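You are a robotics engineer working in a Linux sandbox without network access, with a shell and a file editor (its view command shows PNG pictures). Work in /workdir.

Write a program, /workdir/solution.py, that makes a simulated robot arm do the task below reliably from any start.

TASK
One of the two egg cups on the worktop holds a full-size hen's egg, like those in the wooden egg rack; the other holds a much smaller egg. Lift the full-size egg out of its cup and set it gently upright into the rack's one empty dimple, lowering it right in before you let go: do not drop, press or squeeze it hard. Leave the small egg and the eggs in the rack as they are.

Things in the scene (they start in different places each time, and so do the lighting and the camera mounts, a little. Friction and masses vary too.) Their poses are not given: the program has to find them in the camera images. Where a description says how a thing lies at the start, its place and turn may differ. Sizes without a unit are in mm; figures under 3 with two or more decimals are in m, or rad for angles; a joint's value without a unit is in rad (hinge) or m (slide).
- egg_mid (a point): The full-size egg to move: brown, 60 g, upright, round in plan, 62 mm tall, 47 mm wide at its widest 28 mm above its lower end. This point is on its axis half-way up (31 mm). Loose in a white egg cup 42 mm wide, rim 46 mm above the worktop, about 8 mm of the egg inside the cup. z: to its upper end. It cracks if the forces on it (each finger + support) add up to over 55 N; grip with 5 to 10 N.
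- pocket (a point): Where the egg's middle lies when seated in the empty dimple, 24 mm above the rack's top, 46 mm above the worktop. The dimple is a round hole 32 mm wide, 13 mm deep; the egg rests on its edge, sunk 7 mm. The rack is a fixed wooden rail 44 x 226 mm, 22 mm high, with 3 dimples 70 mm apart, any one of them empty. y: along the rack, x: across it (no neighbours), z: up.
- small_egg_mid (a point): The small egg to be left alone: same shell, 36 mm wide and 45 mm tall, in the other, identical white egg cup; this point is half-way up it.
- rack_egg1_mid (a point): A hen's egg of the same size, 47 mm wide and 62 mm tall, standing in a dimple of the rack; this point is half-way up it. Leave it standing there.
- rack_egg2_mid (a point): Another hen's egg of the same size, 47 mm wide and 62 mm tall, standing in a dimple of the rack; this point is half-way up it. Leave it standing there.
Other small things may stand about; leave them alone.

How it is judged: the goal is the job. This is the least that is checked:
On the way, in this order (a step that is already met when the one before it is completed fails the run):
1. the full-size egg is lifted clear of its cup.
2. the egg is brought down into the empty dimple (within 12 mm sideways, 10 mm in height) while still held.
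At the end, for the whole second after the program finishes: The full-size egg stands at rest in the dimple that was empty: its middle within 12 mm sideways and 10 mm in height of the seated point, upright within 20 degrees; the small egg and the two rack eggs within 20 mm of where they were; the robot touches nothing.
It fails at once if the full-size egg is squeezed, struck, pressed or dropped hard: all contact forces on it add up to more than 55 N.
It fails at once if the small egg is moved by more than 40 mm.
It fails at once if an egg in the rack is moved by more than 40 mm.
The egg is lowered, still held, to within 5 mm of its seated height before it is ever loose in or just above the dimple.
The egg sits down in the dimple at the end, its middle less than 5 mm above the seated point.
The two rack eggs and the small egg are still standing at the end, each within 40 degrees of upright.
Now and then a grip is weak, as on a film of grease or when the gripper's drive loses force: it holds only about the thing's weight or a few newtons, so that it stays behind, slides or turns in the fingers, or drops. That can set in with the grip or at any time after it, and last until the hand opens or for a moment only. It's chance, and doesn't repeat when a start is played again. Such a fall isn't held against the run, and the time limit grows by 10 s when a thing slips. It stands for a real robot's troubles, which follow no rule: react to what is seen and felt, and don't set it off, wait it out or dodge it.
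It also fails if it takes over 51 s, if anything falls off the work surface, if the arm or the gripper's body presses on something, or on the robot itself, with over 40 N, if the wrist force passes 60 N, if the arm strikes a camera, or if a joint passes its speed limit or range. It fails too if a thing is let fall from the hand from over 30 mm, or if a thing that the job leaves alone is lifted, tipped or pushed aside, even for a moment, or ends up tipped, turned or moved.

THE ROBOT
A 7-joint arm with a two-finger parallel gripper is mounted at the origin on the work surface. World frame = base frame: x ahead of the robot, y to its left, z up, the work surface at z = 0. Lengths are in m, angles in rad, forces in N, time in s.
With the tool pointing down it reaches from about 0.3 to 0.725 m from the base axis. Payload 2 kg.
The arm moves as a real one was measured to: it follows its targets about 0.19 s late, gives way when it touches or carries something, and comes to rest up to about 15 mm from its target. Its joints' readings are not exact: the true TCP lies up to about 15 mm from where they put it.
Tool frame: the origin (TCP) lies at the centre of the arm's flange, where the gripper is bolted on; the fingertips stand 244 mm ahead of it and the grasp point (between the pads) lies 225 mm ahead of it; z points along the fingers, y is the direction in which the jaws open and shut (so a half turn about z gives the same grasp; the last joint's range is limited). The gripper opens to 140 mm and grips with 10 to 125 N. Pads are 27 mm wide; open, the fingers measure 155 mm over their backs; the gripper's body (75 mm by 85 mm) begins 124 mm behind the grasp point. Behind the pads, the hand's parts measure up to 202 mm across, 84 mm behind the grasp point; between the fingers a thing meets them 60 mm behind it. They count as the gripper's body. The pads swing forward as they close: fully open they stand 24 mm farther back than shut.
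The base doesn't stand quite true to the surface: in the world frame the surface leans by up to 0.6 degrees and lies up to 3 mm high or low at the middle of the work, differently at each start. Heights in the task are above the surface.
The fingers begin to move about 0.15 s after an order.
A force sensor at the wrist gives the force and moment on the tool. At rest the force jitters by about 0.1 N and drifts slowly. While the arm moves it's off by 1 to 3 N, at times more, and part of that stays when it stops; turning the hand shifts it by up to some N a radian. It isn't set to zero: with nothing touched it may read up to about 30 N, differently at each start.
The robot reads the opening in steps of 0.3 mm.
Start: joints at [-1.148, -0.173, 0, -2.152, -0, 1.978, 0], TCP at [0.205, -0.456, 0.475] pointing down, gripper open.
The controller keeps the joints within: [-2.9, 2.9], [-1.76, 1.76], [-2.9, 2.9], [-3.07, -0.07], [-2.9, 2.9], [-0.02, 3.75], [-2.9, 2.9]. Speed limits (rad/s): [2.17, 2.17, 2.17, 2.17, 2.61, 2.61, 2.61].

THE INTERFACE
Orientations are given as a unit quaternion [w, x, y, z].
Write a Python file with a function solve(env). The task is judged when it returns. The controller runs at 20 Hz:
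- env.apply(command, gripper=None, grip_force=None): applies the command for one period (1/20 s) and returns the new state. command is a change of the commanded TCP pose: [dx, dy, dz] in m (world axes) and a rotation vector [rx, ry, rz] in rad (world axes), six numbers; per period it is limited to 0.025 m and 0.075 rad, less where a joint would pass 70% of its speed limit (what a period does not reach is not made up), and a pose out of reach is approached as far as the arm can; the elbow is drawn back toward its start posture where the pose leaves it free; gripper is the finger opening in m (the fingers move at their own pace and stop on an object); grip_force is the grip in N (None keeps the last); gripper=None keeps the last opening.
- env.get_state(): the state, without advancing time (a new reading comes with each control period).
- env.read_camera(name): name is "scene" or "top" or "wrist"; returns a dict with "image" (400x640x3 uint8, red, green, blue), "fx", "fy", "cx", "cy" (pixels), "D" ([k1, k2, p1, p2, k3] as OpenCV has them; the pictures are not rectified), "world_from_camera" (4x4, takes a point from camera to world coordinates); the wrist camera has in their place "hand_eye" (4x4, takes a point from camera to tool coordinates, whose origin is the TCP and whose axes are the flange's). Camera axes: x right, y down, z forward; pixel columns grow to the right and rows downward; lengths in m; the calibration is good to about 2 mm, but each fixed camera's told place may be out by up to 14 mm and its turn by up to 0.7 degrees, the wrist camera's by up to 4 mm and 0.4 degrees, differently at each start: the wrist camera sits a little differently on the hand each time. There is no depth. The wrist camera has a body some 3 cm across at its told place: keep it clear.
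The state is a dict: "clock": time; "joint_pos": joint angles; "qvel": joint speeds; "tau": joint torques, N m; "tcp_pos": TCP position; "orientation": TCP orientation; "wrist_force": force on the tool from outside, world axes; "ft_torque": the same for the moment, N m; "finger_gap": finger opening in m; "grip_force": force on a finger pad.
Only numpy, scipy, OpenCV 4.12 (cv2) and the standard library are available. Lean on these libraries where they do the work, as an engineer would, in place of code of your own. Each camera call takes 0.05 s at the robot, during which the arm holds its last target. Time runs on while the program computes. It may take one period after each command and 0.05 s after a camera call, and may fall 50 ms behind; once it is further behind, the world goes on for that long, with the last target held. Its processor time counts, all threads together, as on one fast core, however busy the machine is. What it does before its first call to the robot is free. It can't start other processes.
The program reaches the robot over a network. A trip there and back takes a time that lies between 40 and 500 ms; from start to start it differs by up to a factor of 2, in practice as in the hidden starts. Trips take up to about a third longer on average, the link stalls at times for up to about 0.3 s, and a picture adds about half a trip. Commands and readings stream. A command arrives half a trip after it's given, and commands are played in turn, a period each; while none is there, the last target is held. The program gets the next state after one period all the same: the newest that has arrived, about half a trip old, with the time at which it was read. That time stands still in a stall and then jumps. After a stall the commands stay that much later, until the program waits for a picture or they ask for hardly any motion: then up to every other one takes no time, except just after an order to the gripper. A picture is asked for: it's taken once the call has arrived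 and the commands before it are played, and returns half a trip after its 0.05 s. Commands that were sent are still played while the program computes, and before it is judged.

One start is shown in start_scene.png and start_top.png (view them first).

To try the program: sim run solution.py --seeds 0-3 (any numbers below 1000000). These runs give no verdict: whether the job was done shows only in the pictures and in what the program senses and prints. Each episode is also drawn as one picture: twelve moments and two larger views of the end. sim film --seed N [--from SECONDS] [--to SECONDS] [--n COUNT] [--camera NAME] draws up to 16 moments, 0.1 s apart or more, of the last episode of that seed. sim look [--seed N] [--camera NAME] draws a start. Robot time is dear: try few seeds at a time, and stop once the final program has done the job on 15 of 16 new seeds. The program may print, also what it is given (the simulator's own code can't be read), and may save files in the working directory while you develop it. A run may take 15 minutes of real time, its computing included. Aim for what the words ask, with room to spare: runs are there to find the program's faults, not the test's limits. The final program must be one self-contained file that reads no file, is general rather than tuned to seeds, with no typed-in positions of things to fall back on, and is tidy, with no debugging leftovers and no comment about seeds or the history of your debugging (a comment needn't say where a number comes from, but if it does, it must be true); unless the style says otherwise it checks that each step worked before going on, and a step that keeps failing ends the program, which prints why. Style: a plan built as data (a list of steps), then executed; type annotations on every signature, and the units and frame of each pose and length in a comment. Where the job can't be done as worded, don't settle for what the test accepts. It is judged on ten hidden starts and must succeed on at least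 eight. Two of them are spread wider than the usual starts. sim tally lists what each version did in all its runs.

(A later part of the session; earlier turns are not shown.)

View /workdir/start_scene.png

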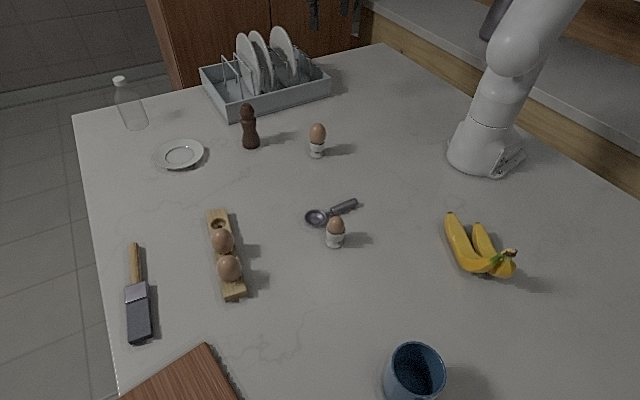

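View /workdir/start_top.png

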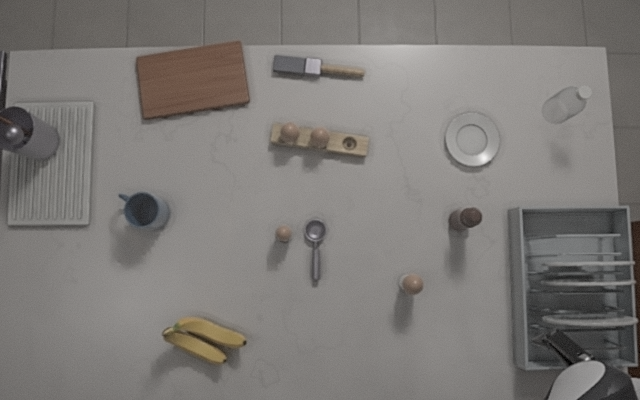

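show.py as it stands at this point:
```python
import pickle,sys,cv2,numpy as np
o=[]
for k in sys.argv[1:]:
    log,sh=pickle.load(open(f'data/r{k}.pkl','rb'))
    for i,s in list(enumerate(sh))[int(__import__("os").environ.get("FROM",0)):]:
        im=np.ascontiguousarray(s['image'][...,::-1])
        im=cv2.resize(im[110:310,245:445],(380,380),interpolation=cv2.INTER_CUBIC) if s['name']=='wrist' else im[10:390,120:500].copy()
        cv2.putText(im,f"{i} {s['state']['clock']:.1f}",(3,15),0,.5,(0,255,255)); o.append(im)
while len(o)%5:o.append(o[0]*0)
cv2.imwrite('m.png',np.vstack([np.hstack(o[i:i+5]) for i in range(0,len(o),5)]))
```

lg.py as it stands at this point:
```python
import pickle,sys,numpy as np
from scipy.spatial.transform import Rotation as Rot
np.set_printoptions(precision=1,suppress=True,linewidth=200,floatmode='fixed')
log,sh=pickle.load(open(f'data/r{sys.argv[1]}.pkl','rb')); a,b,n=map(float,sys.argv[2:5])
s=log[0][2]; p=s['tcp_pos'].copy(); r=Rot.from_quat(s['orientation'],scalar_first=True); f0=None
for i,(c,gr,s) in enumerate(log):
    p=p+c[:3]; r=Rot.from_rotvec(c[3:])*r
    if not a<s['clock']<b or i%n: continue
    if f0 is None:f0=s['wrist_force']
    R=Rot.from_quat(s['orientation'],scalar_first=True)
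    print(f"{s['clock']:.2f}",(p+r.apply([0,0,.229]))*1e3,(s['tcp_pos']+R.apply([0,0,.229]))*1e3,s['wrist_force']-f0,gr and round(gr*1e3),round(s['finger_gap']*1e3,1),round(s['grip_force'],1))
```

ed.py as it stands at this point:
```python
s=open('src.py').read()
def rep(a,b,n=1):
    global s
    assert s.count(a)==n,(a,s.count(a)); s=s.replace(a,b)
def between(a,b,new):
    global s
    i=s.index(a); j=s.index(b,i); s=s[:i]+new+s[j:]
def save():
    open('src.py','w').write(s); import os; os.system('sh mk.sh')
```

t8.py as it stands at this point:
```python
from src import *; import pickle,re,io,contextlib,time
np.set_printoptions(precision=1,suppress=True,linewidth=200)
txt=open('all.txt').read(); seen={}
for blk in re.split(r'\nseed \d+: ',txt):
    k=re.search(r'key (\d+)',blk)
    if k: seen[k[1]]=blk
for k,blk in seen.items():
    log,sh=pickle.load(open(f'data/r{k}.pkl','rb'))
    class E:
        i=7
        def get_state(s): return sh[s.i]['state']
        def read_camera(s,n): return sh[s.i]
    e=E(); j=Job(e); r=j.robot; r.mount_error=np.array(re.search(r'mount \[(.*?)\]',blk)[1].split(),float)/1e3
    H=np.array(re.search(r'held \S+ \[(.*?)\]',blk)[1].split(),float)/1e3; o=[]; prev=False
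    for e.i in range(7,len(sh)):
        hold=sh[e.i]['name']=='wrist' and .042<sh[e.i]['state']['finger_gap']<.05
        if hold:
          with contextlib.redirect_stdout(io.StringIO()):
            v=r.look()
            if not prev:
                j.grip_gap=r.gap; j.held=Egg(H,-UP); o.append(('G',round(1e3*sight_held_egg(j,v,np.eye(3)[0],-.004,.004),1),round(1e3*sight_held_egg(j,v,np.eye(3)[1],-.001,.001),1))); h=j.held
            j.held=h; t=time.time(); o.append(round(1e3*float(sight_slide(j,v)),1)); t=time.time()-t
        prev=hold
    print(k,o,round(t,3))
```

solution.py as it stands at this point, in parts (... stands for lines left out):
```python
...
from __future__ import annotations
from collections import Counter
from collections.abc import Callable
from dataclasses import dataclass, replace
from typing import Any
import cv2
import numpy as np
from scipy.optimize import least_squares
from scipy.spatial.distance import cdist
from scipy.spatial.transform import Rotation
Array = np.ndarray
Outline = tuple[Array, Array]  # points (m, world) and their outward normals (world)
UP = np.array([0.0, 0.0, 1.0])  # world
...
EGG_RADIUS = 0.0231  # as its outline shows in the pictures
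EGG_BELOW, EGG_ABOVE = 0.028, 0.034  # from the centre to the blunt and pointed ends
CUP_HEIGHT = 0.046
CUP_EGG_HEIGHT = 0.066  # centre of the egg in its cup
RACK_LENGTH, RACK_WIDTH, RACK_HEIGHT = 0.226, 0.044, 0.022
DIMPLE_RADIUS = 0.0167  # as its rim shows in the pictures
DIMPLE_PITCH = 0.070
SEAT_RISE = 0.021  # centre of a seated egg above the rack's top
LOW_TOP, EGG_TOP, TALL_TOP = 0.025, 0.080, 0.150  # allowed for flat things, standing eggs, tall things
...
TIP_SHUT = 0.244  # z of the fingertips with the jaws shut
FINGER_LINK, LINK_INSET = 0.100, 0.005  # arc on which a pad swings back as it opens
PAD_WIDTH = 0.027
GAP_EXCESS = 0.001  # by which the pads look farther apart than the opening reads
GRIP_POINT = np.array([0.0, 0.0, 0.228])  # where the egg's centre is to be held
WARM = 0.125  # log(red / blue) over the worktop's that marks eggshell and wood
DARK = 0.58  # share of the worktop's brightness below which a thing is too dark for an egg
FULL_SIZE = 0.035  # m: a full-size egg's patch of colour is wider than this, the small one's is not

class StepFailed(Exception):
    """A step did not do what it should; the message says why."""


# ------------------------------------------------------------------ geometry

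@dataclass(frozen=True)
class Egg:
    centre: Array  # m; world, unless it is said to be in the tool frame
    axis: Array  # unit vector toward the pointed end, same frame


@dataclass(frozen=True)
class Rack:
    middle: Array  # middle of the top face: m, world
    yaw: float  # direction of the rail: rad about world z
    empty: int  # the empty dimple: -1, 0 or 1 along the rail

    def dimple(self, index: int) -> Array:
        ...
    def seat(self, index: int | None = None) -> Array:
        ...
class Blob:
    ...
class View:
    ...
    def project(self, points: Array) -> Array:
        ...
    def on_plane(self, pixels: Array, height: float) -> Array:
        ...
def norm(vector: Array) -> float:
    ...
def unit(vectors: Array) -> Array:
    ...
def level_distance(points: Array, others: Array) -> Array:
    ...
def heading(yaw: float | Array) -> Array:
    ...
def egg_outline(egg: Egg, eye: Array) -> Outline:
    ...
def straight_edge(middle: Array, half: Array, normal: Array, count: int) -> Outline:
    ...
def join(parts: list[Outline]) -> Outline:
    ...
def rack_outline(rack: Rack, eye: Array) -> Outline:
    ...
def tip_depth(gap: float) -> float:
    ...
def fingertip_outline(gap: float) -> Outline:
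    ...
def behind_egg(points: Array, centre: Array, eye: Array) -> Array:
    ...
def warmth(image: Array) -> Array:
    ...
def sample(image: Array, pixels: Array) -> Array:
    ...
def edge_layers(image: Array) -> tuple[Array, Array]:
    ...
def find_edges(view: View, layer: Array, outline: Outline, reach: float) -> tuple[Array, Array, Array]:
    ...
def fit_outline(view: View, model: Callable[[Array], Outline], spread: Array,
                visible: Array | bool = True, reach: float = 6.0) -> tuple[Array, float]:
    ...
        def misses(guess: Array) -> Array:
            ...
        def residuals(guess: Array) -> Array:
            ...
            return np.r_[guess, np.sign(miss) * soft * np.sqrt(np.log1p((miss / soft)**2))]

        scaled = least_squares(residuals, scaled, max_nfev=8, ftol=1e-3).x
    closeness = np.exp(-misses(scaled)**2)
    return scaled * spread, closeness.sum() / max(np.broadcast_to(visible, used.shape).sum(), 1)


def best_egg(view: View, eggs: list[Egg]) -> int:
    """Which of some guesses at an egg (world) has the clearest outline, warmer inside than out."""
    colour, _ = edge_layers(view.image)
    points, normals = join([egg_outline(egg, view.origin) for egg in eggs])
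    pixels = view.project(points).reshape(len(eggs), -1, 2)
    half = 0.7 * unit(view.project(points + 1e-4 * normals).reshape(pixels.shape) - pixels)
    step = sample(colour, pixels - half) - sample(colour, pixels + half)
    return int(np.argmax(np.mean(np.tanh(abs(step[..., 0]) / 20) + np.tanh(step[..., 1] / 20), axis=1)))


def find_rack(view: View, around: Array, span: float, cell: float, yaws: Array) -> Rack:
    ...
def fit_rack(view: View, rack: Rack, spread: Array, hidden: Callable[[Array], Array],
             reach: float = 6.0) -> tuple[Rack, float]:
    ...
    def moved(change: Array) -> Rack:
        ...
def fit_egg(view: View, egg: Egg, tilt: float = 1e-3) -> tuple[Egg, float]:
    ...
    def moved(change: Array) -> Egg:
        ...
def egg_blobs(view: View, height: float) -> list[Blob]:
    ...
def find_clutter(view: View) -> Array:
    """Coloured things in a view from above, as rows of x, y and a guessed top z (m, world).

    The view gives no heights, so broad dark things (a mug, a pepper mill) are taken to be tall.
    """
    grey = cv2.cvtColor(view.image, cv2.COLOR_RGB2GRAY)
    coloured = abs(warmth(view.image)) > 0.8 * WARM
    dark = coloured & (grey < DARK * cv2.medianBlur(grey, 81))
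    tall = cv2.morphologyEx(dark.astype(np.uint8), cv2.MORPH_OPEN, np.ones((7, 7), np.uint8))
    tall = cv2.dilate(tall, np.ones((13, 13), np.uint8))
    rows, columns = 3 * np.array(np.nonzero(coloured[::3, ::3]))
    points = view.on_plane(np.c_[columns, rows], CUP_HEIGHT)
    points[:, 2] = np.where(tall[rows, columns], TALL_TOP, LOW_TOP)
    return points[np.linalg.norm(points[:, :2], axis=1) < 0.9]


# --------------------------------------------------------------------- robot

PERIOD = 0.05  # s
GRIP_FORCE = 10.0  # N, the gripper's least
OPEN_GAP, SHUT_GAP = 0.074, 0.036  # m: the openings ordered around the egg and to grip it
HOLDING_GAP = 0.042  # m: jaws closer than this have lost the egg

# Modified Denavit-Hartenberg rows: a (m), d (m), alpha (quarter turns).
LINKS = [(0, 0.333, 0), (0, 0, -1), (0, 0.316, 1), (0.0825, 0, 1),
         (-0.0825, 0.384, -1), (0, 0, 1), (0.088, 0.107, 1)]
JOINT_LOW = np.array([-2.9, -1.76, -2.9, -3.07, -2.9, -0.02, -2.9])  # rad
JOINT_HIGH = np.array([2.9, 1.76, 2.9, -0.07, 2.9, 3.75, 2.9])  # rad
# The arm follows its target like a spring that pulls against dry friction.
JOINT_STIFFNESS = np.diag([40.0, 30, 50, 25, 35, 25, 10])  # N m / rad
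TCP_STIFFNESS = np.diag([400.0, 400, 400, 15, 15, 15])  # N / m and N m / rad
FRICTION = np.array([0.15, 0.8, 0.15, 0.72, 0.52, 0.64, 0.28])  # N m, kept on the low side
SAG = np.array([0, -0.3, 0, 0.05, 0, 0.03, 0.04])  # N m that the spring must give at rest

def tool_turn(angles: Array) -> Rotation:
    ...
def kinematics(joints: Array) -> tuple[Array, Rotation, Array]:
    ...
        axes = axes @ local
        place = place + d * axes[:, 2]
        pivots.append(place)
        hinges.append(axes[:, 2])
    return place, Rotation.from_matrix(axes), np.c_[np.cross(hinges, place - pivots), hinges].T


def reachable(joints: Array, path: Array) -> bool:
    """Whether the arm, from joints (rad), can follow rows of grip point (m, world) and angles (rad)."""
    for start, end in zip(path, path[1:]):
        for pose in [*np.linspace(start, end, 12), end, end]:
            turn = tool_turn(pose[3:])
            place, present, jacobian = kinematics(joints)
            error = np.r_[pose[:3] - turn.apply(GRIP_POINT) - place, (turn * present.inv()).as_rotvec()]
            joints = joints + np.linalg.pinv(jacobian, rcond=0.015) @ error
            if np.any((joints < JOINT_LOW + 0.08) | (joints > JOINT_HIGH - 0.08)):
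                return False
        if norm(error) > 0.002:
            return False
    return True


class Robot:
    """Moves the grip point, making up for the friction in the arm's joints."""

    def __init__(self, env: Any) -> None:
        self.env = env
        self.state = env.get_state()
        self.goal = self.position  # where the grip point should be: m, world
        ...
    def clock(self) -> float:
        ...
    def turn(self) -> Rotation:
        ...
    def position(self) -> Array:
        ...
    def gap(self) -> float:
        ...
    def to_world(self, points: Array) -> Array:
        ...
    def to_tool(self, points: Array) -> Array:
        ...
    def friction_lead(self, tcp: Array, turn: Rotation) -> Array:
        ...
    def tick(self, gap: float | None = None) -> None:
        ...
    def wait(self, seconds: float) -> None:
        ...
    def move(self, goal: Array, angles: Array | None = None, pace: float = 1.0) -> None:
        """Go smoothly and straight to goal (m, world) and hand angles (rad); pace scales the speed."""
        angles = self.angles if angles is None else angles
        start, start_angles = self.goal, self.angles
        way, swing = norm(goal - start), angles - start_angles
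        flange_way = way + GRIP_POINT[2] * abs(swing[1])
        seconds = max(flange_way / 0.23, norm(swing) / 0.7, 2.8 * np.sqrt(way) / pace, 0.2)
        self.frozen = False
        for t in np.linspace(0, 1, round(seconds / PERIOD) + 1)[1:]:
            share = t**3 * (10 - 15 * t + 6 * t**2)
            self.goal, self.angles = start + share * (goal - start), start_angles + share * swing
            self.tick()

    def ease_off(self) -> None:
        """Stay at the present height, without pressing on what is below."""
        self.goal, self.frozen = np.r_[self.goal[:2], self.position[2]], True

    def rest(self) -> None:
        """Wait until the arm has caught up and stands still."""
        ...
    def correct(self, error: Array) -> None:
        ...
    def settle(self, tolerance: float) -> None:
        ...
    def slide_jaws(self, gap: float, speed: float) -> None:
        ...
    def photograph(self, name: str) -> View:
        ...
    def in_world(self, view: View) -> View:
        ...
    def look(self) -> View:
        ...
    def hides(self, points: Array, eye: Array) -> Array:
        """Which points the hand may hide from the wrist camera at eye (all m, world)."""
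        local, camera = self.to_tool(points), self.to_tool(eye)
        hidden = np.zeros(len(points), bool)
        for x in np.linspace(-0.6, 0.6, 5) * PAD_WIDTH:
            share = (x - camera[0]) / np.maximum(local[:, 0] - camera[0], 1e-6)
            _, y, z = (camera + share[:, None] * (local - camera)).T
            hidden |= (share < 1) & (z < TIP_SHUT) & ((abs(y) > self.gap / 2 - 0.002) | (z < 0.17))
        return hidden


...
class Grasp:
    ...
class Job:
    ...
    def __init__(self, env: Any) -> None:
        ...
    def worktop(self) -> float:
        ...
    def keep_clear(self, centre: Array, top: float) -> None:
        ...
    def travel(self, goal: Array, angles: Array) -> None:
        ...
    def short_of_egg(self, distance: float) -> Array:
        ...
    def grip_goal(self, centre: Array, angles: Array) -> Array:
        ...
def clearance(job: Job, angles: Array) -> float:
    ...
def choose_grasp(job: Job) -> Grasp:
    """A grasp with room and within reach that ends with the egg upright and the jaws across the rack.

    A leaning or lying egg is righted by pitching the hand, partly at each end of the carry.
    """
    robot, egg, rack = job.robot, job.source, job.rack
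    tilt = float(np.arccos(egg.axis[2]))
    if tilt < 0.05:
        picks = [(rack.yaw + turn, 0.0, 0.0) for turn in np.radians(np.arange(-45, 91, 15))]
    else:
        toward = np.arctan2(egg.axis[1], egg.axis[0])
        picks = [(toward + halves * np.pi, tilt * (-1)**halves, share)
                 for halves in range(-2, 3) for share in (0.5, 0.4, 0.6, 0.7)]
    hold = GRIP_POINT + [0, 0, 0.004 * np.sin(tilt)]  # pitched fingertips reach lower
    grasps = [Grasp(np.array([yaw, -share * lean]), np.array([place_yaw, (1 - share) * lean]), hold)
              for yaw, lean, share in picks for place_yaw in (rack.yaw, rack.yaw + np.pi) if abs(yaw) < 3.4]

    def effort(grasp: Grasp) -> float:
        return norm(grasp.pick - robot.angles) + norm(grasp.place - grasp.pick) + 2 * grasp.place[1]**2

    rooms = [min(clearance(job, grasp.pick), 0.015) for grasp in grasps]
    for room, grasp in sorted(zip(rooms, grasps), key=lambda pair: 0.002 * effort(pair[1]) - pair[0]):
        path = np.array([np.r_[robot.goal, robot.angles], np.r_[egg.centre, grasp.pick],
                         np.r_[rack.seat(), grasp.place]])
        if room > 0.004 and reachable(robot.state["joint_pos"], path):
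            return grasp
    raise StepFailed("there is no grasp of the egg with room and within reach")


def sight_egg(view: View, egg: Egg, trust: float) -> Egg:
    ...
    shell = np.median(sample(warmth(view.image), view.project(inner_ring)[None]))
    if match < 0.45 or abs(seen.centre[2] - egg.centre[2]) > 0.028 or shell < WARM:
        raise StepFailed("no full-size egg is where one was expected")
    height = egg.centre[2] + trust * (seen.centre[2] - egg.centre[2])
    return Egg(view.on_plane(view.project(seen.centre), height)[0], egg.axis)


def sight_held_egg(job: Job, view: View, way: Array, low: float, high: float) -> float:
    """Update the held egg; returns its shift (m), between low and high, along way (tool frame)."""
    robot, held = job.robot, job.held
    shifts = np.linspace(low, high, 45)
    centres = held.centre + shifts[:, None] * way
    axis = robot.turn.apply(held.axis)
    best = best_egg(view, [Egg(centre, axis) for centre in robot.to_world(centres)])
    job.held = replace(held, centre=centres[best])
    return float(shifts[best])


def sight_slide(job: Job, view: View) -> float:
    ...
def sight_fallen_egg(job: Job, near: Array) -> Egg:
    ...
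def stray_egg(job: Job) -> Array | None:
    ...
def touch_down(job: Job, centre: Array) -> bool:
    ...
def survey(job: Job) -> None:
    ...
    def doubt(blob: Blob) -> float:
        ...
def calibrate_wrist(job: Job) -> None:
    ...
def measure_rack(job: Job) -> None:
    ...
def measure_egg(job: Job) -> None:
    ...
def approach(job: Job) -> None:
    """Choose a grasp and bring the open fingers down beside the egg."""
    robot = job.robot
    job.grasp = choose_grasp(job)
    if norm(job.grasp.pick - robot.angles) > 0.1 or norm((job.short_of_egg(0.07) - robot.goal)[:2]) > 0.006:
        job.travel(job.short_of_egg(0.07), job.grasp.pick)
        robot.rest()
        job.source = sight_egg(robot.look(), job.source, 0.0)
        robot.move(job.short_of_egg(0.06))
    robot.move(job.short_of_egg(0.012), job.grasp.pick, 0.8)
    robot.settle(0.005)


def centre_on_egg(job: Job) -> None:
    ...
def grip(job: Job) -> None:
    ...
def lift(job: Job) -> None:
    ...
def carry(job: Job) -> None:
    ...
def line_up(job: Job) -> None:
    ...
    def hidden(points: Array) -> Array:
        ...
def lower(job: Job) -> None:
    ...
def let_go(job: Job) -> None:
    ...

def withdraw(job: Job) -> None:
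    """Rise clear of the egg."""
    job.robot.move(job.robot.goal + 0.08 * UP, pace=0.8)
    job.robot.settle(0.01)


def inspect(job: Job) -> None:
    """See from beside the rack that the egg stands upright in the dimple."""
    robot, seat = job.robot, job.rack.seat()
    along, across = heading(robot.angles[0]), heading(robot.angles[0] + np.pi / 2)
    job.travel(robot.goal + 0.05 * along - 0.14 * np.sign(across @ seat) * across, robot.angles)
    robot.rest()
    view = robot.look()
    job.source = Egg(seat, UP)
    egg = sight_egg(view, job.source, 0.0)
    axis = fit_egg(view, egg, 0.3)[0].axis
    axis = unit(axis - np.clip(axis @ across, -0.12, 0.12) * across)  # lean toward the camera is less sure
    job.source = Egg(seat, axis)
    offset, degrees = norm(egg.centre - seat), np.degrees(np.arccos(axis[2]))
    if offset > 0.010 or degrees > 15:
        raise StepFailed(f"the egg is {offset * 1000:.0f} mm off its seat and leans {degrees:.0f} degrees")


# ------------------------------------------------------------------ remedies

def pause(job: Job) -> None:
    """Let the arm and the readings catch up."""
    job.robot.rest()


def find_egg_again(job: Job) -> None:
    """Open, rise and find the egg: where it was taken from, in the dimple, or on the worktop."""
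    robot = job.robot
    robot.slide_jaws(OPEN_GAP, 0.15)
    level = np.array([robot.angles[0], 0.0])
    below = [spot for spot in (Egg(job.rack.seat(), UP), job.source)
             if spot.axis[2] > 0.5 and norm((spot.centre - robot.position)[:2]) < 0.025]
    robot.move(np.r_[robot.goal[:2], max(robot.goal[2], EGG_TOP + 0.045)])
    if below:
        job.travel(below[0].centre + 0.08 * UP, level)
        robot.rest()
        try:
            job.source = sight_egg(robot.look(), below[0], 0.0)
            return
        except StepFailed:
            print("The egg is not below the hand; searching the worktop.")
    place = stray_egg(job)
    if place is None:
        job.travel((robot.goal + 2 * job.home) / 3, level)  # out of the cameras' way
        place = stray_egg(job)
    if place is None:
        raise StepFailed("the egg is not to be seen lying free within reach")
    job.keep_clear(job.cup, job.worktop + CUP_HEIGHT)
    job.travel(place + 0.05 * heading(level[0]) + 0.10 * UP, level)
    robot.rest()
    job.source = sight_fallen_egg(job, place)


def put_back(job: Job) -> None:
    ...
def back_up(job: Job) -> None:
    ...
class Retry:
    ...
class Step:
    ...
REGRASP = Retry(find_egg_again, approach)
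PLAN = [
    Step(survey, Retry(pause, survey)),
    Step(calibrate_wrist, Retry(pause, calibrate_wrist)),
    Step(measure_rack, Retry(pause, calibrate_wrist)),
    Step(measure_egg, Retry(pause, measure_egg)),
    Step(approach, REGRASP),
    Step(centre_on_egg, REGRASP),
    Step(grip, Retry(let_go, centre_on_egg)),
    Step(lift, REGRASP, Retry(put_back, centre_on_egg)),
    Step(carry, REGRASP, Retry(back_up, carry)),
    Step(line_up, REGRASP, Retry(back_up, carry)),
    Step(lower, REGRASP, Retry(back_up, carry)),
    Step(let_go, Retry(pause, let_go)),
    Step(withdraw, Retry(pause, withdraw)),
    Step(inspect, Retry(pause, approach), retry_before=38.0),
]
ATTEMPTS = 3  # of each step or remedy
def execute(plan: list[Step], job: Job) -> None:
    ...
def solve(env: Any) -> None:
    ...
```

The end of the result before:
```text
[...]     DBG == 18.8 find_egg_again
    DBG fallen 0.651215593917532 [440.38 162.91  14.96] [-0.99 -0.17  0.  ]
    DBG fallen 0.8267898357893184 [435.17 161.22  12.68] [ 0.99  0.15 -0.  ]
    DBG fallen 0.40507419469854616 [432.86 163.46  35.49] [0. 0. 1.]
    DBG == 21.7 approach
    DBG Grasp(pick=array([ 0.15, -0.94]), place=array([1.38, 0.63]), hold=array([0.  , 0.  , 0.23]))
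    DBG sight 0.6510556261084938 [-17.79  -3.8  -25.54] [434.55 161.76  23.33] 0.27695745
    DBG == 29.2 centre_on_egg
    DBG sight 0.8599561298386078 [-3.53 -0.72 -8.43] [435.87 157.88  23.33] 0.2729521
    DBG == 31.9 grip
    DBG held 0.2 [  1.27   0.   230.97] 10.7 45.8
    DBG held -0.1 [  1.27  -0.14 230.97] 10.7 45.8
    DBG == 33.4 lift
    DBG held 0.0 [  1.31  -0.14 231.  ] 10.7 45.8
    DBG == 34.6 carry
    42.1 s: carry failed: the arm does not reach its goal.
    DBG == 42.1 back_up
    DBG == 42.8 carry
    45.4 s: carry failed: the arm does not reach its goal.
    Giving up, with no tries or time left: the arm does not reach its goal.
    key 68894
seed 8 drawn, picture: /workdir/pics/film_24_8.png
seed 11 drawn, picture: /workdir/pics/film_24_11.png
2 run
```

```bash
cd /workdir; FROM=9 python3 show.py 96832 73282; cp m.png m1.png; python3 lg.py 68894 38 45 6; python3 lg.py 96832 41.5 45 4; python3 -c "
import pickle,numpy as np
np.set_printoptions(precision=2,suppress=True)
for k in (68894,73282):
  log,_=pickle.load(open(f'data/r{k}.pkl','rb'))
  for c,g,s in log[400::40]: print(round(s['clock']),s['joint_pos'])"
```

View /workdir/m1.png

View /workdir/pics/film_24_8.png

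```text
38.19 [536.5  -6.4 122.4] [500.6   8.7 128.3] [0.0 0.0 0.0] None 45.8 10.7
38.49 [540.7 -14.1 123.4] [504.2  -8.3 127.7] [ 2.0  0.4 -0.7] None 45.8 10.7
38.79 [543.1 -16.1 122.4] [513.6 -17.5 124.4] [1.9 0.7 0.3] None 45.8 10.7
39.09 [542.7 -17.3 118.8] [516.9 -16.6 122.9] [1.7 0.1 1.1] None 45.8 10.7
39.39 [542.0 -17.2  93.9] [517.1 -15.0 122.3] [1.7 0.8 1.1] None 45.8 10.7
39.69 [541.8 -17.3  64.4] [516.1 -14.9 100.4] [1.0 1.3 1.2] None 45.8 10.7
39.98 [543.6 -17.9  58.6] [515.7 -14.6  74.0] [1.5 2.0 0.8] None 45.8 10.7
40.28 [544.2 -17.9  61.2] [514.8 -14.5  62.5] [1.7 0.9 0.0] None 45.8 10.7
40.58 [542.9 -17.6  62.6] [516.0 -14.1  63.1] [1.8 1.1 0.3] None 45.8 10.7
40.88 [542.3 -18.7  64.4] [516.9 -13.6  63.6] [1.4 0.8 0.7] None 45.8 10.7
41.19 [542.0 -20.7  66.6] [517.5 -13.8  64.3] [1.8 0.4 0.4] None 45.8 10.7
41.48 [542.6 -22.6  66.3] [518.6 -15.5  66.6] [1.7 1.0 0.1] None 45.8 10.7
41.78 [543.0 -23.8  65.7] [519.3 -16.6  67.8] [1.6 0.5 0.5] None 45.8 10.7
42.09 [542.3 -24.3  66.0] [519.9 -17.1  68.5] [1.5 1.1 0.6] None 45.8 10.7
42.38 [537.4 -23.6  72.0] [519.7 -17.5  68.7] [1.6 0.8 0.7] None 45.8 10.7
42.68 [530.4 -22.7  80.7] [520.3 -18.5  70.8] [ 1.3  0.2 -0.1] None 45.8 10.7
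42.99 [531.3 -22.8  79.5] [518.7 -20.2  79.8] [0.6 0.4 0.8] None 45.8 10.7
43.29 [546.4 -25.4  66.6] [516.4 -19.4  82.0] [1.5 0.6 0.6] None 45.8 10.7
43.58 [546.7 -25.4  66.5] [518.4 -17.9  75.8] [1.2 0.0 0.2] None 45.8 10.7
43.89 [542.1 -24.4  65.4] [521.4 -18.3  72.7] [1.5 1.0 0.5] None 45.8 10.7
44.19 [541.5 -24.3  64.2] [521.6 -18.2  73.0] [1.3 0.8 0.6] None 45.8 10.7
44.49 [541.5 -24.4  62.5] [521.6 -18.0  73.0] [1.2 0.4 0.5] None 45.8 10.7
44.69 [541.5 -24.5  61.0] [521.2 -17.7  72.4] [1.4 0.6 0.7] None 45.8 10.7
41.57 [ 674.6 -205.1   43.3] [ 666.1 -206.7   46.3] [0.0 0.0 0.0] 64 73.9 0.0
41.77 [ 674.6 -205.1   43.3] [ 666.0 -206.6   46.0] [0.1 0.1 0.1] 56 70.2 0.0
41.98 [ 674.6 -205.1   43.3] [ 666.0 -206.6   45.9] [-0.0  0.2 -0.3] 48 61.0 0.0
42.17 [ 674.6 -205.1   43.3] [ 666.0 -206.6   45.9] [ 0.2  0.4 -0.3] 40 53.1 0.0
42.37 [ 674.6 -205.1   43.3] [ 667.0 -206.5   46.1] [ 0.3 -0.3  0.7] None 46.1 7.2
42.57 [ 674.6 -205.1   43.3] [ 667.0 -206.5   46.1] [ 0.3 -0.2  0.6] None 46.1 10.4
43.03 [ 671.5 -204.0   46.1] [ 667.0 -206.5   46.1] [ 0.4 -0.2  0.9] None 46.1 10.4
43.25 [ 668.0 -202.7   56.7] [ 667.1 -206.5   46.2] [-0.2 -0.2 -0.1] None 46.1 10.3
43.44 [ 667.9 -202.6   62.8] [ 668.1 -207.0   47.9] [ 0.2 -0.3 -1.1] None 46.1 10.3
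43.64 [ 664.1 -201.1   62.4] [ 669.7 -207.6   53.6] [ 0.3 -0.2 -0.8] None 46.1 10.3
43.85 [ 663.3 -200.9   62.1] [ 670.0 -207.6   56.4] [ 0.4 -0.3 -0.2] None 46.1 10.3
44.20 [ 663.5 -201.0   61.1] [ 669.9 -207.6   56.4] [ 0.6 -0.3 -0.6] None 46.1 10.3
44.40 [ 665.0 -201.8   58.5] [ 669.8 -207.6   56.3] [ 0.5 -0.3 -0.5] None 46.1 10.3
44.60 [ 667.0 -203.0   55.6] [ 668.7 -207.0   55.1] [ 0.4  0.0 -0.8] None 46.1 10.3
44.80 [ 667.9 -203.5   53.1] [ 667.0 -206.2   53.4] [ 0.2 -0.5 -0.8] None 46.1 10.3
24 [ 0.32  0.05 -0.25 -2.21  0.39  1.97  0.76]
26 [ 0.22  1.19  0.05 -0.59  0.12  0.88  0.22]
28 [ 0.21  0.97  0.05 -1.17  0.1   1.23  0.17]
30 [ 0.21  0.98  0.05 -1.18  0.1   1.24  0.17]
32 [ 0.21  0.98  0.05 -1.19  0.1   1.26  0.17]
34 [ 0.21  0.98  0.05 -1.19  0.1   1.26  0.17]
37 [ 0.21  0.81  0.06 -1.21  0.08  1.15  0.15]
39 [-0.06  0.06 -0.26 -2.27  0.67  2.11 -1.99]
41 [-0.25  0.24 -0.08 -2.22  0.75  2.16 -2.16]
43 [-0.36  0.23  0.02 -2.22  0.75  2.16 -2.16]
45 [-0.4   0.23  0.06 -2.22  0.74  2.16 -2.16]
23 [ 0.23  0.44 -0.04 -1.93 -0.63  1.84  2.45]
25 [ 0.27  0.48 -0.14 -2.   -0.64  1.99  2.45]
28 [ 0.29  0.48 -0.18 -2.01 -0.63  1.99  2.45]
30 [ 0.3   0.49 -0.19 -2.01 -0.63  2.    2.45]
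32 [ 0.31  0.45 -0.2  -2.02 -0.63  1.99  2.43]
34 [ 0.16  0.07 -0.17 -2.18 -0.05  2.23  1.73]
36 [-0.25  0.45  0.05 -1.84  0.81  1.86  0.84]
38 [-0.35  0.54  0.17 -1.85  0.78  1.96  0.78]
40 [-0.39  0.57  0.22 -1.84  0.75  1.99  0.79]
42 [-0.41  0.58  0.25 -1.84  0.73  2.    0.8 ]
44 [-0.42  0.62  0.26 -1.83  0.72  2.03  0.8 ]
46 [-0.44  0.58  0.28 -1.82  0.72  1.99  0.82]
48 [-0.58  0.22  0.21 -2.2   0.72  1.89  0.66]
```

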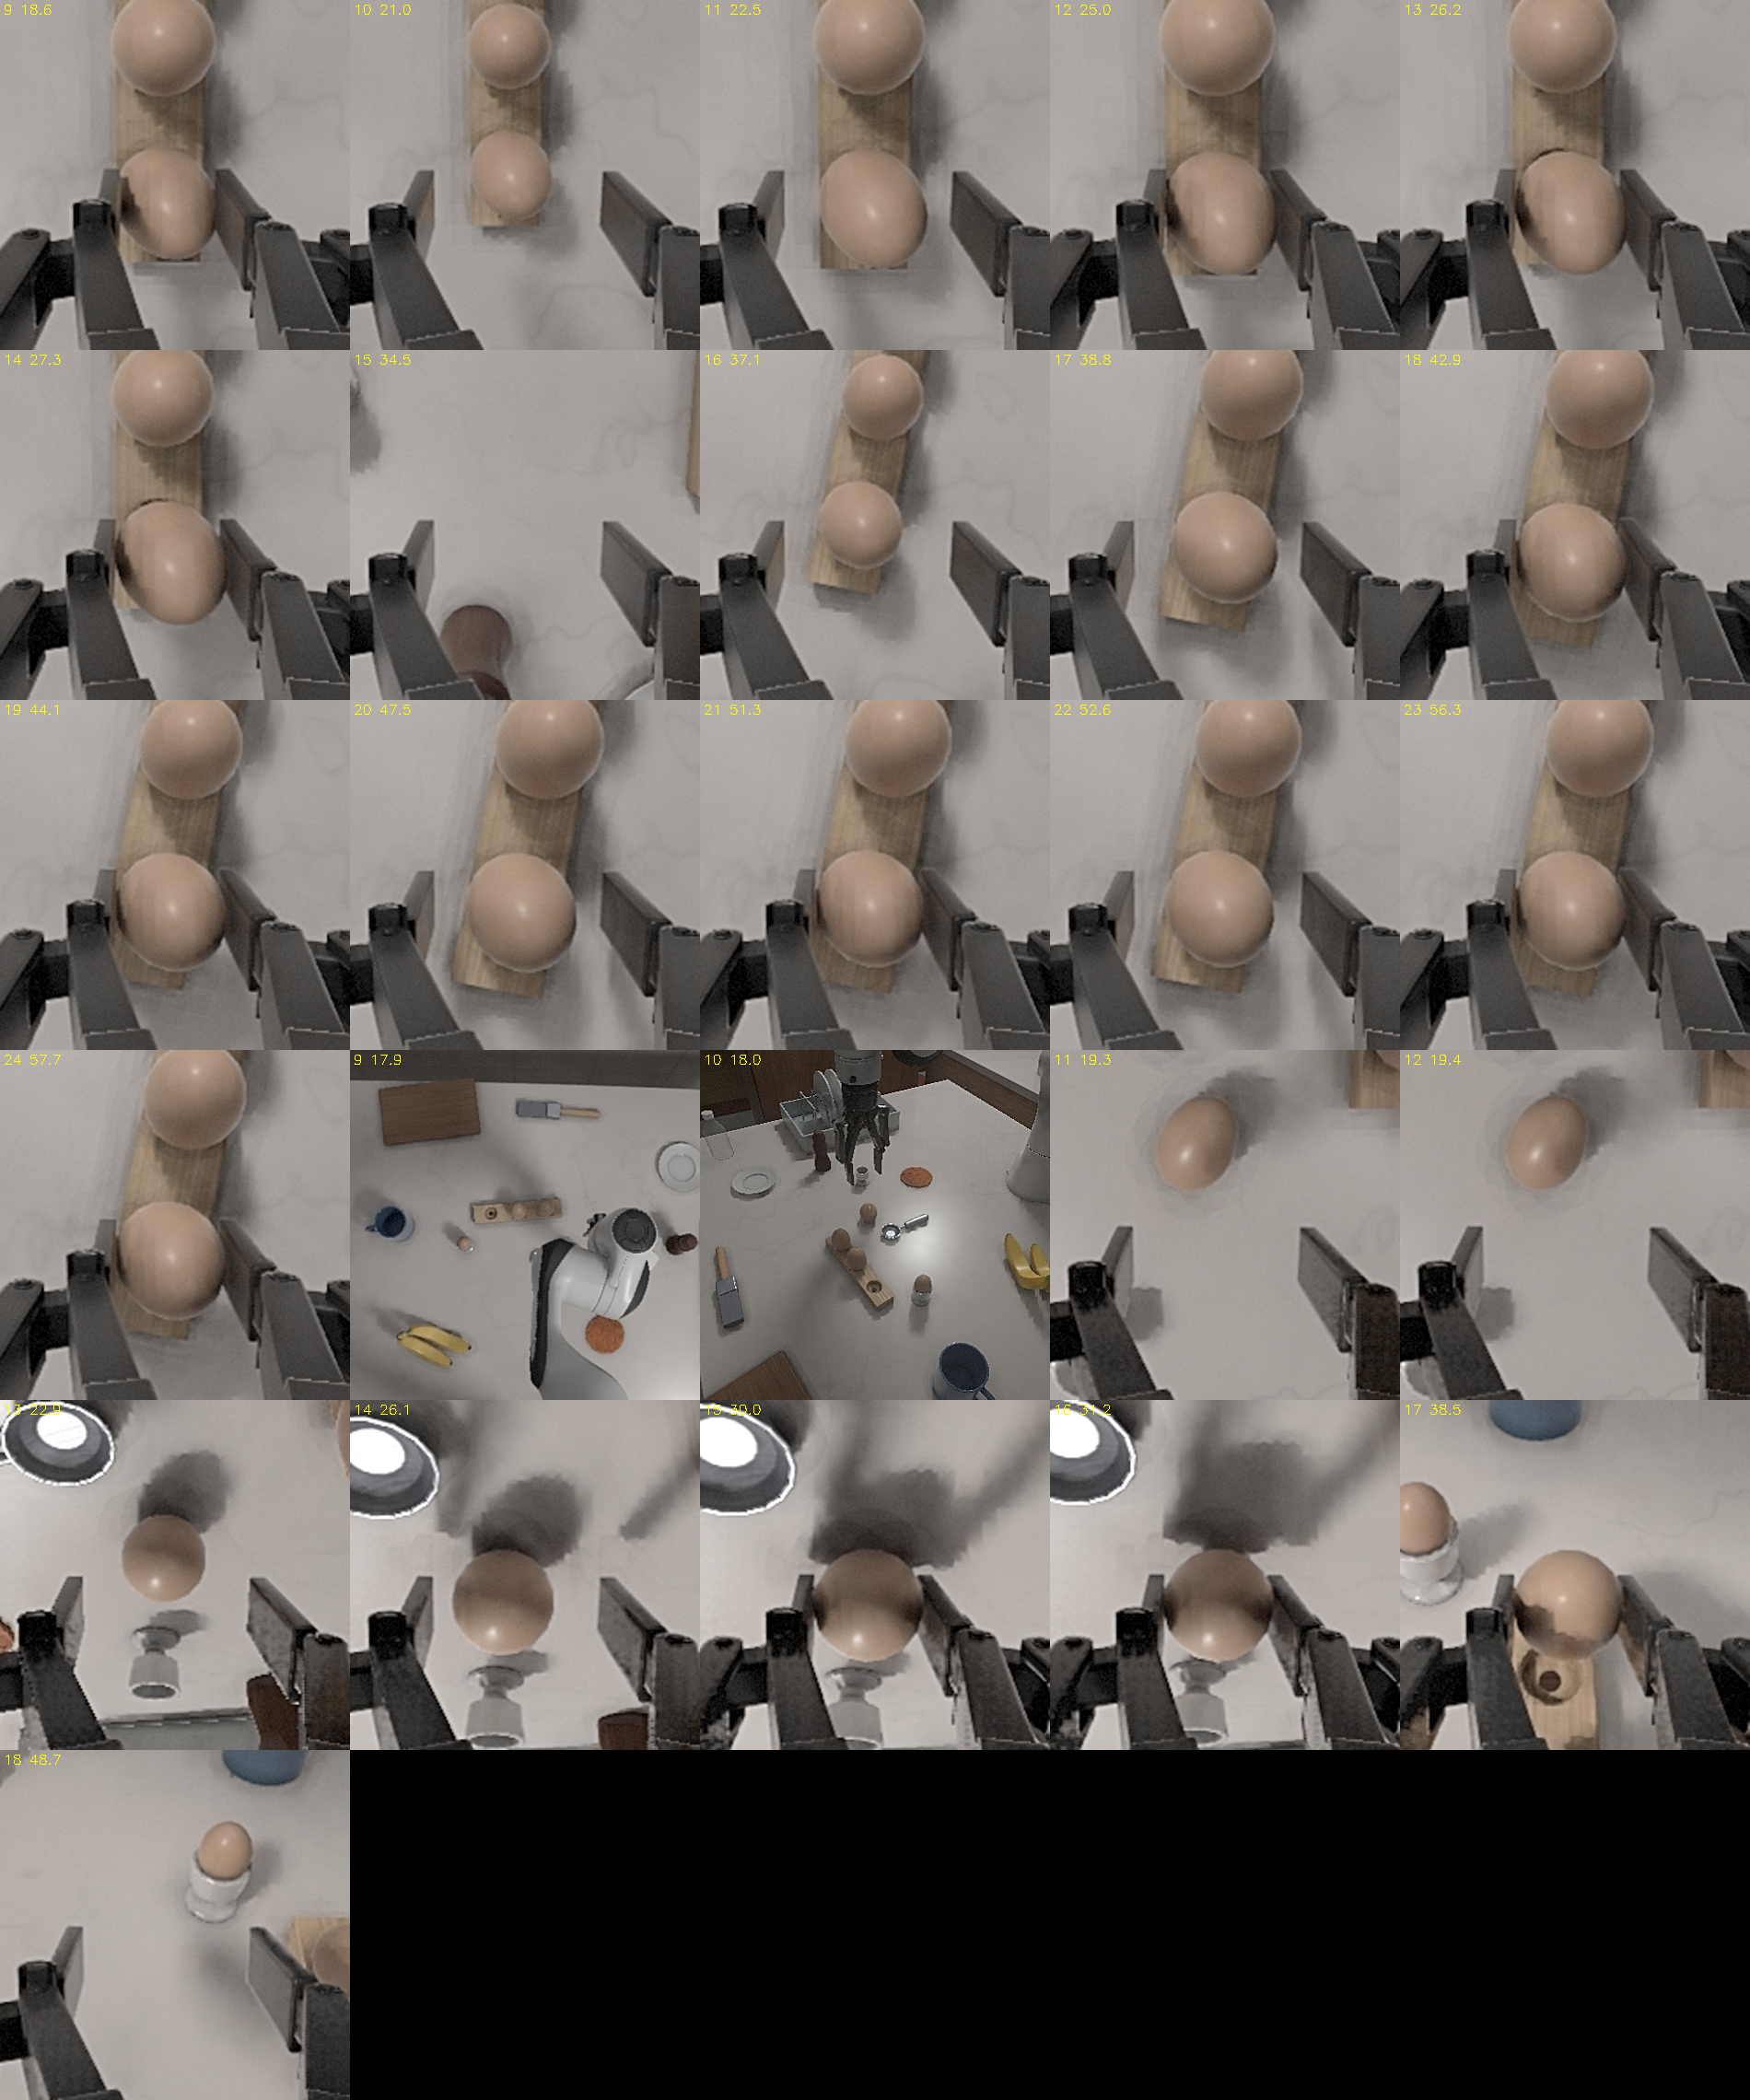

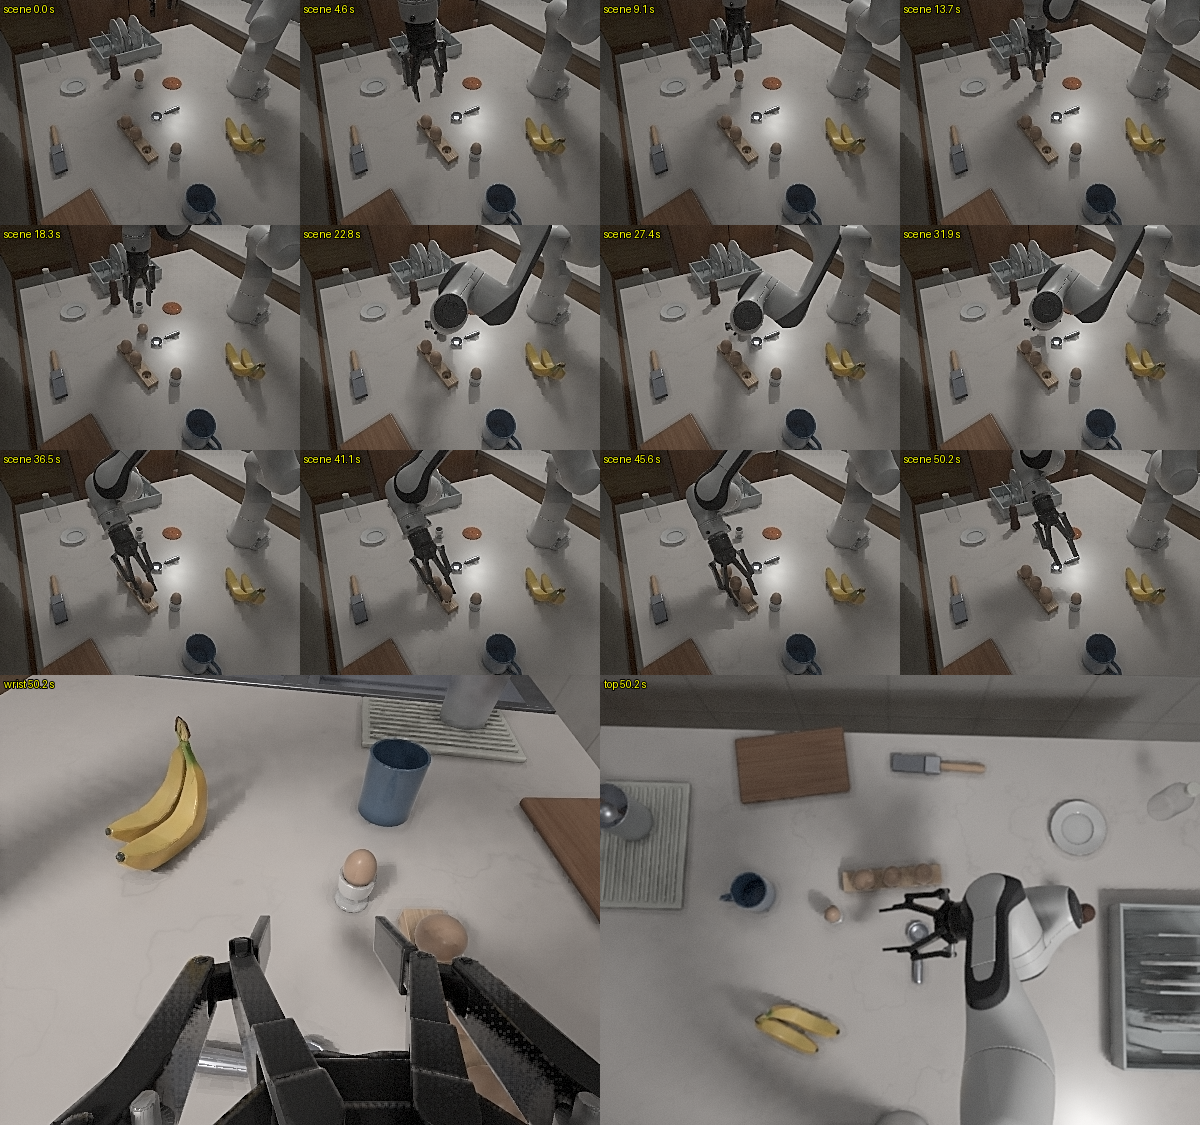

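```bash
cd /workdir; python3 - <<'E'
from ed import *
between("def reachable(","class Robot:",'''def joint_path(joints: Array, start: Array, end: Array) -> Array:
    """Joint angles (rad) at even steps from start to end, beginning near joints (rad).

    start and end each hold a grip point (m, world) and the hand's angles (rad).
    """
    path = []
    for pose in np.linspace(start, end, 12):
        turn = tool_turn(pose[3:])
        place, present, jacobian = kinematics(joints)
        error = np.r_[pose[:3] - turn.apply(GRIP_POINT) - place, (turn * present.inv()).as_rotvec()]
        joints = joints + np.linalg.pinv(jacobian, rcond=0.01) @ error
        path.append(joints)
    return np.array(path)


''')
rep("JOINT_HIGH = np.array([2.9, 1.76, 2.9, -0.07, 2.9, 3.75, 2.9])  # rad","JOINT_HIGH = np.array([2.8, 1.66, 2.8, -0.75, 2.8, 3.65, 2.8])  # rad; the elbow is kept from straightening\nJOINT_SPEED = 1.1  # rad/s, well short of where the controller cuts commands")
rep("JOINT_LOW = np.array([-2.9, -1.76, -2.9, -3.07, -2.9, -0.02, -2.9])  # rad","JOINT_LOW = np.array([-2.8, -1.66, -2.8, -2.97, -2.8, 0.08, -2.8])  # rad, with a margin")
between("        start, start_angles = self.goal","    def ease_off",'''        start, end = np.r_[self.goal, self.angles], np.r_[goal, angles]
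        way, swing = norm(goal - self.goal), norm(angles - self.angles)
        joint_steps = np.diff(joint_path(self.state["joint_pos"], start, end), axis=0)
        joint_time = 1.875 * np.abs(joint_steps).max() * len(joint_steps) / JOINT_SPEED  # peak = 1.875 mean
        seconds = max(np.hypot(way / 0.23, swing / 0.7), 2.8 * np.sqrt(way) / pace, min(joint_time, 6.0), 0.2)
        self.frozen = False
        for t in np.linspace(0, 1, round(seconds / PERIOD) + 1)[1:]:
            self.goal, self.angles = np.split(start + t**3 * (10 - 15 * t + 6 * t**2) * (end - start), [3])
            self.tick()

''')
between("        path = np.array([np.r_[robot.goal","    raise StepFailed(\"there is no grasp",'''        standoff = egg.centre - tool_turn(grasp.pick).apply([0, 0, STANDOFF])
        poses = [np.r_[robot.goal, robot.angles], np.r_[standoff, grasp.pick],
                 np.r_[egg.centre, grasp.pick], np.r_[rack.seat(), grasp.place]]
        if room > 0.004 and reachable(robot.state["joint_pos"], poses):
            return grasp
''')
rep("class Robot:",'''def reachable(joints: Array, poses: list[Array]) -> bool:
    """Whether the arm, from joints (rad), can pass through poses (as for joint_path)."""
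    for start, end in zip(poses, poses[1:]):
        path = joint_path(joints, start, end)
        if np.any((path < JOINT_LOW) | (path > JOINT_HIGH)):
            return False
        joints = path[-1]
    return True


class Robot:''')
rep("short_of_egg(0.07)","short_of_egg(STANDOFF)",2); rep("short_of_egg(0.06)","short_of_egg(STANDOFF - 0.01)")
rep("@dataclass(frozen=True)\nclass Grasp:","STANDOFF = 0.07  # m back from a grasp, where the fingertips are still clear of the egg\n\n\n@dataclass(frozen=True)\nclass Grasp:")
rep("hidden |= (share < 1) & (z < TIP_SHUT) & ((abs(y) > self.gap / 2 - 0.002) | (z < 0.17))","opening = np.interp(z, [0.10, 0.11, 0.17], [0.0, 0.012, self.gap / 2 - 0.002])\n            hidden |= (share < 1) & (z < TIP_SHUT) & (abs(y) >= opening)")
rep("def best_egg(view: View, eggs: list[Egg]) -> int:\n    \"\"\"Which of some guesses at an egg (world) has the clearest outline, warmer inside than out.","def outline_scores(view: View, eggs: list[Egg]) -> Array:\n    \"\"\"How clearly each guess at an egg (world) shows as an outline that is warmer inside than out.")
rep("return int(np.argmax(np.mean(np.tanh(abs(step[..., 0]) / 20) + np.tanh(step[..., 1] / 20), axis=1)))","return np.mean(np.tanh(abs(step[..., 0]) / 20) + np.tanh(step[..., 1] / 20), axis=1)")
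rep("    best = best_egg(view, [Egg(centre, axis) for centre in robot.to_world(centres)])\n","""    scores = outline_scores(view, [Egg(centre, axis) for centre in robot.to_world(centres)])
    best = np.argmax(scores * np.interp(abs(shifts), [0.002, 0.005], [1.0, 0.87]))  # a big shift needs more proof
    job.scores = scores # DBG
""")
between("def inspect(","# ------------------------------------------------------------------ remedies",'''def inspect(job: Job) -> None:
    """See that the egg stands upright in the dimple."""
    seat = job.rack.seat()
    job.source = Egg(seat, UP)
    egg = sight_from_side(job, seat)
    job.source = Egg(seat, egg.axis)
    offset, degrees = norm(egg.centre - seat), np.degrees(np.arccos(egg.axis[2]))
    print("DBG inspect",(egg.centre-seat)*1e3,egg.axis,degrees)
    report = f"the egg is {offset * 1000:.0f} mm from its seat and leans {degrees:.0f} degrees"
    if offset > 0.012 or degrees > 16:
        raise StepFailed(report)
    print(f"As seen, {report}.")


''')
rep("def sight_held_egg",'''def sight_from_side(job: Job, centre: Array) -> Egg:
    """Go beside an egg that stands at centre (m, world), from where its lean shows, and measure it."""
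    robot = job.robot
    yaw = robot.angles[0]
    across = heading(yaw + np.pi / 2)
    inward = -np.sign(across @ centre) * across
    job.travel(centre + 0.05 * heading(yaw) + 0.14 * inward + 0.08 * UP, np.array([yaw, 0.0]))
    robot.rest()
    view = robot.look()
    egg = sight_egg(view, Egg(centre, UP), 0.0)
    return Egg(egg.centre, fit_egg(view, fit_egg(view, egg, 0.3)[0], 0.3)[0].axis)


def sight_held_egg''')
rep("    inward = -np.sign(across @ centre) * across\n","    aside = min((across, -across), key=lambda way: abs(norm(centre + 0.14 * way) - 0.5))  # toward mid-reach\n")
rep("0.14 * inward","0.14 * aside")
between("    if below:\n","        except StepFailed:\n            print(\"The egg is not below",'''    if below:
        try:
            job.source = Egg(below[0].centre, sight_from_side(job, below[0].centre).axis)
            return
''')
rep("if tilt < 0.05:","if tilt < np.radians(12):  # no more than a side view can be wrong by")
rep("    hold = GRIP_POINT + [0, 0, 0.004 * np.sin(tilt)]","    hold = GRIP_POINT + [0, 0, 0.005 * np.sin(tilt)]")
save()
E
cat > t9.py <<'E'
from src import *; import pickle
np.set_printoptions(precision=2,suppress=True,linewidth=250)
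def mk(k,i):
    log,sh=pickle.load(open(f'data/r{k}.pkl','rb'))
    class E:
        def get_state(s): return sh[s.i]['state']
        def read_camera(s,n): return sh[s.i]
    e=E(); e.i=i; j=Job(e); j.robot.lean=Rotation.from_rotvec([.03,.01,0]); return e,j,sh
for k in (73282,68894):
  e,j,sh=mk(k,0)
  for e.i in [i for i in range(9,14) if sh[i]['name']=='wrist'][:2]:
    v=j.robot.look(); b=max(egg_blobs(v,.024),key=lambda b:-norm(b.middle-v.origin))
    for sg in (1,-1):
        a=sg*heading(b.yaw); g=Egg(b.middle-.003*a,a); g1,m1=fit_egg(v,g,.05); g2,m2=fit_egg(v,g1,.2)
        print(k,e.i,a,np.r_[m1,m2],outline_scores(v,[g1,g2]),g2.axis,g2.centre*1e3)
for k,I,H,ax,m in ((96832,(18,19),[.29,.36,230],[.1,0,-1],None),(74398,(7,8),[0,.27,227.4],[0,0,-1],None),(73282,(15,17),[-3,-.27,229],[-1,0,-1],None)):
    import re
    blk=[b for b in re.split(r'\nseed \d+: ',open('all.txt').read()) if f'key {k}' in b][-1]
    e,j,sh=mk(k,0); j.robot.mount_error=np.array(re.search(r'mount \[(.*?)\]',blk)[1].split(),float)/1e3
    for e.i in I:
        v=j.robot.look(); j.grip_gap=j.robot.gap; j.held=Egg(np.array(H)/1e3,unit(np.array(ax))); sight_slide(j,v); print(j.scores[1::2])
E
python3 t9.py
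```

```text
73282 11 [-0.39 -0.92  0.  ] [0.62 0.61] [1.04 1.04] [-0.37 -0.93  0.01] [ 494.66 -116.21   24.1 ]
73282 11 [ 0.39  0.92 -0.  ] [0.55 0.58] [1.07 1.07] [0.33 0.95 0.  ] [ 492.41 -121.07   19.  ]
73282 12 [-0.39 -0.92  0.  ] [0.64 0.65] [1.04 1.04] [-0.38 -0.93 -0.01] [ 494.58 -116.09   22.86]
73282 12 [ 0.39  0.92 -0.  ] [0.67 0.65] [1.08 1.08] [0.33 0.94 0.01] [ 492.42 -121.04   20.2 ]
Traceback (most recent call last):
  File "/workdir/t9.py", line 12, in <module>
    v=j.robot.look(); b=max(egg_blobs(v,.024),key=lambda b:-norm(b.middle-v.origin))
                        ~~~^^^^^^^^^^^^^^^^^^^^^^^^^^^^^^^^^^^^^^^^^^^^^^^^^^^^^^^^^
ValueError: max() iterable argument is empty
```

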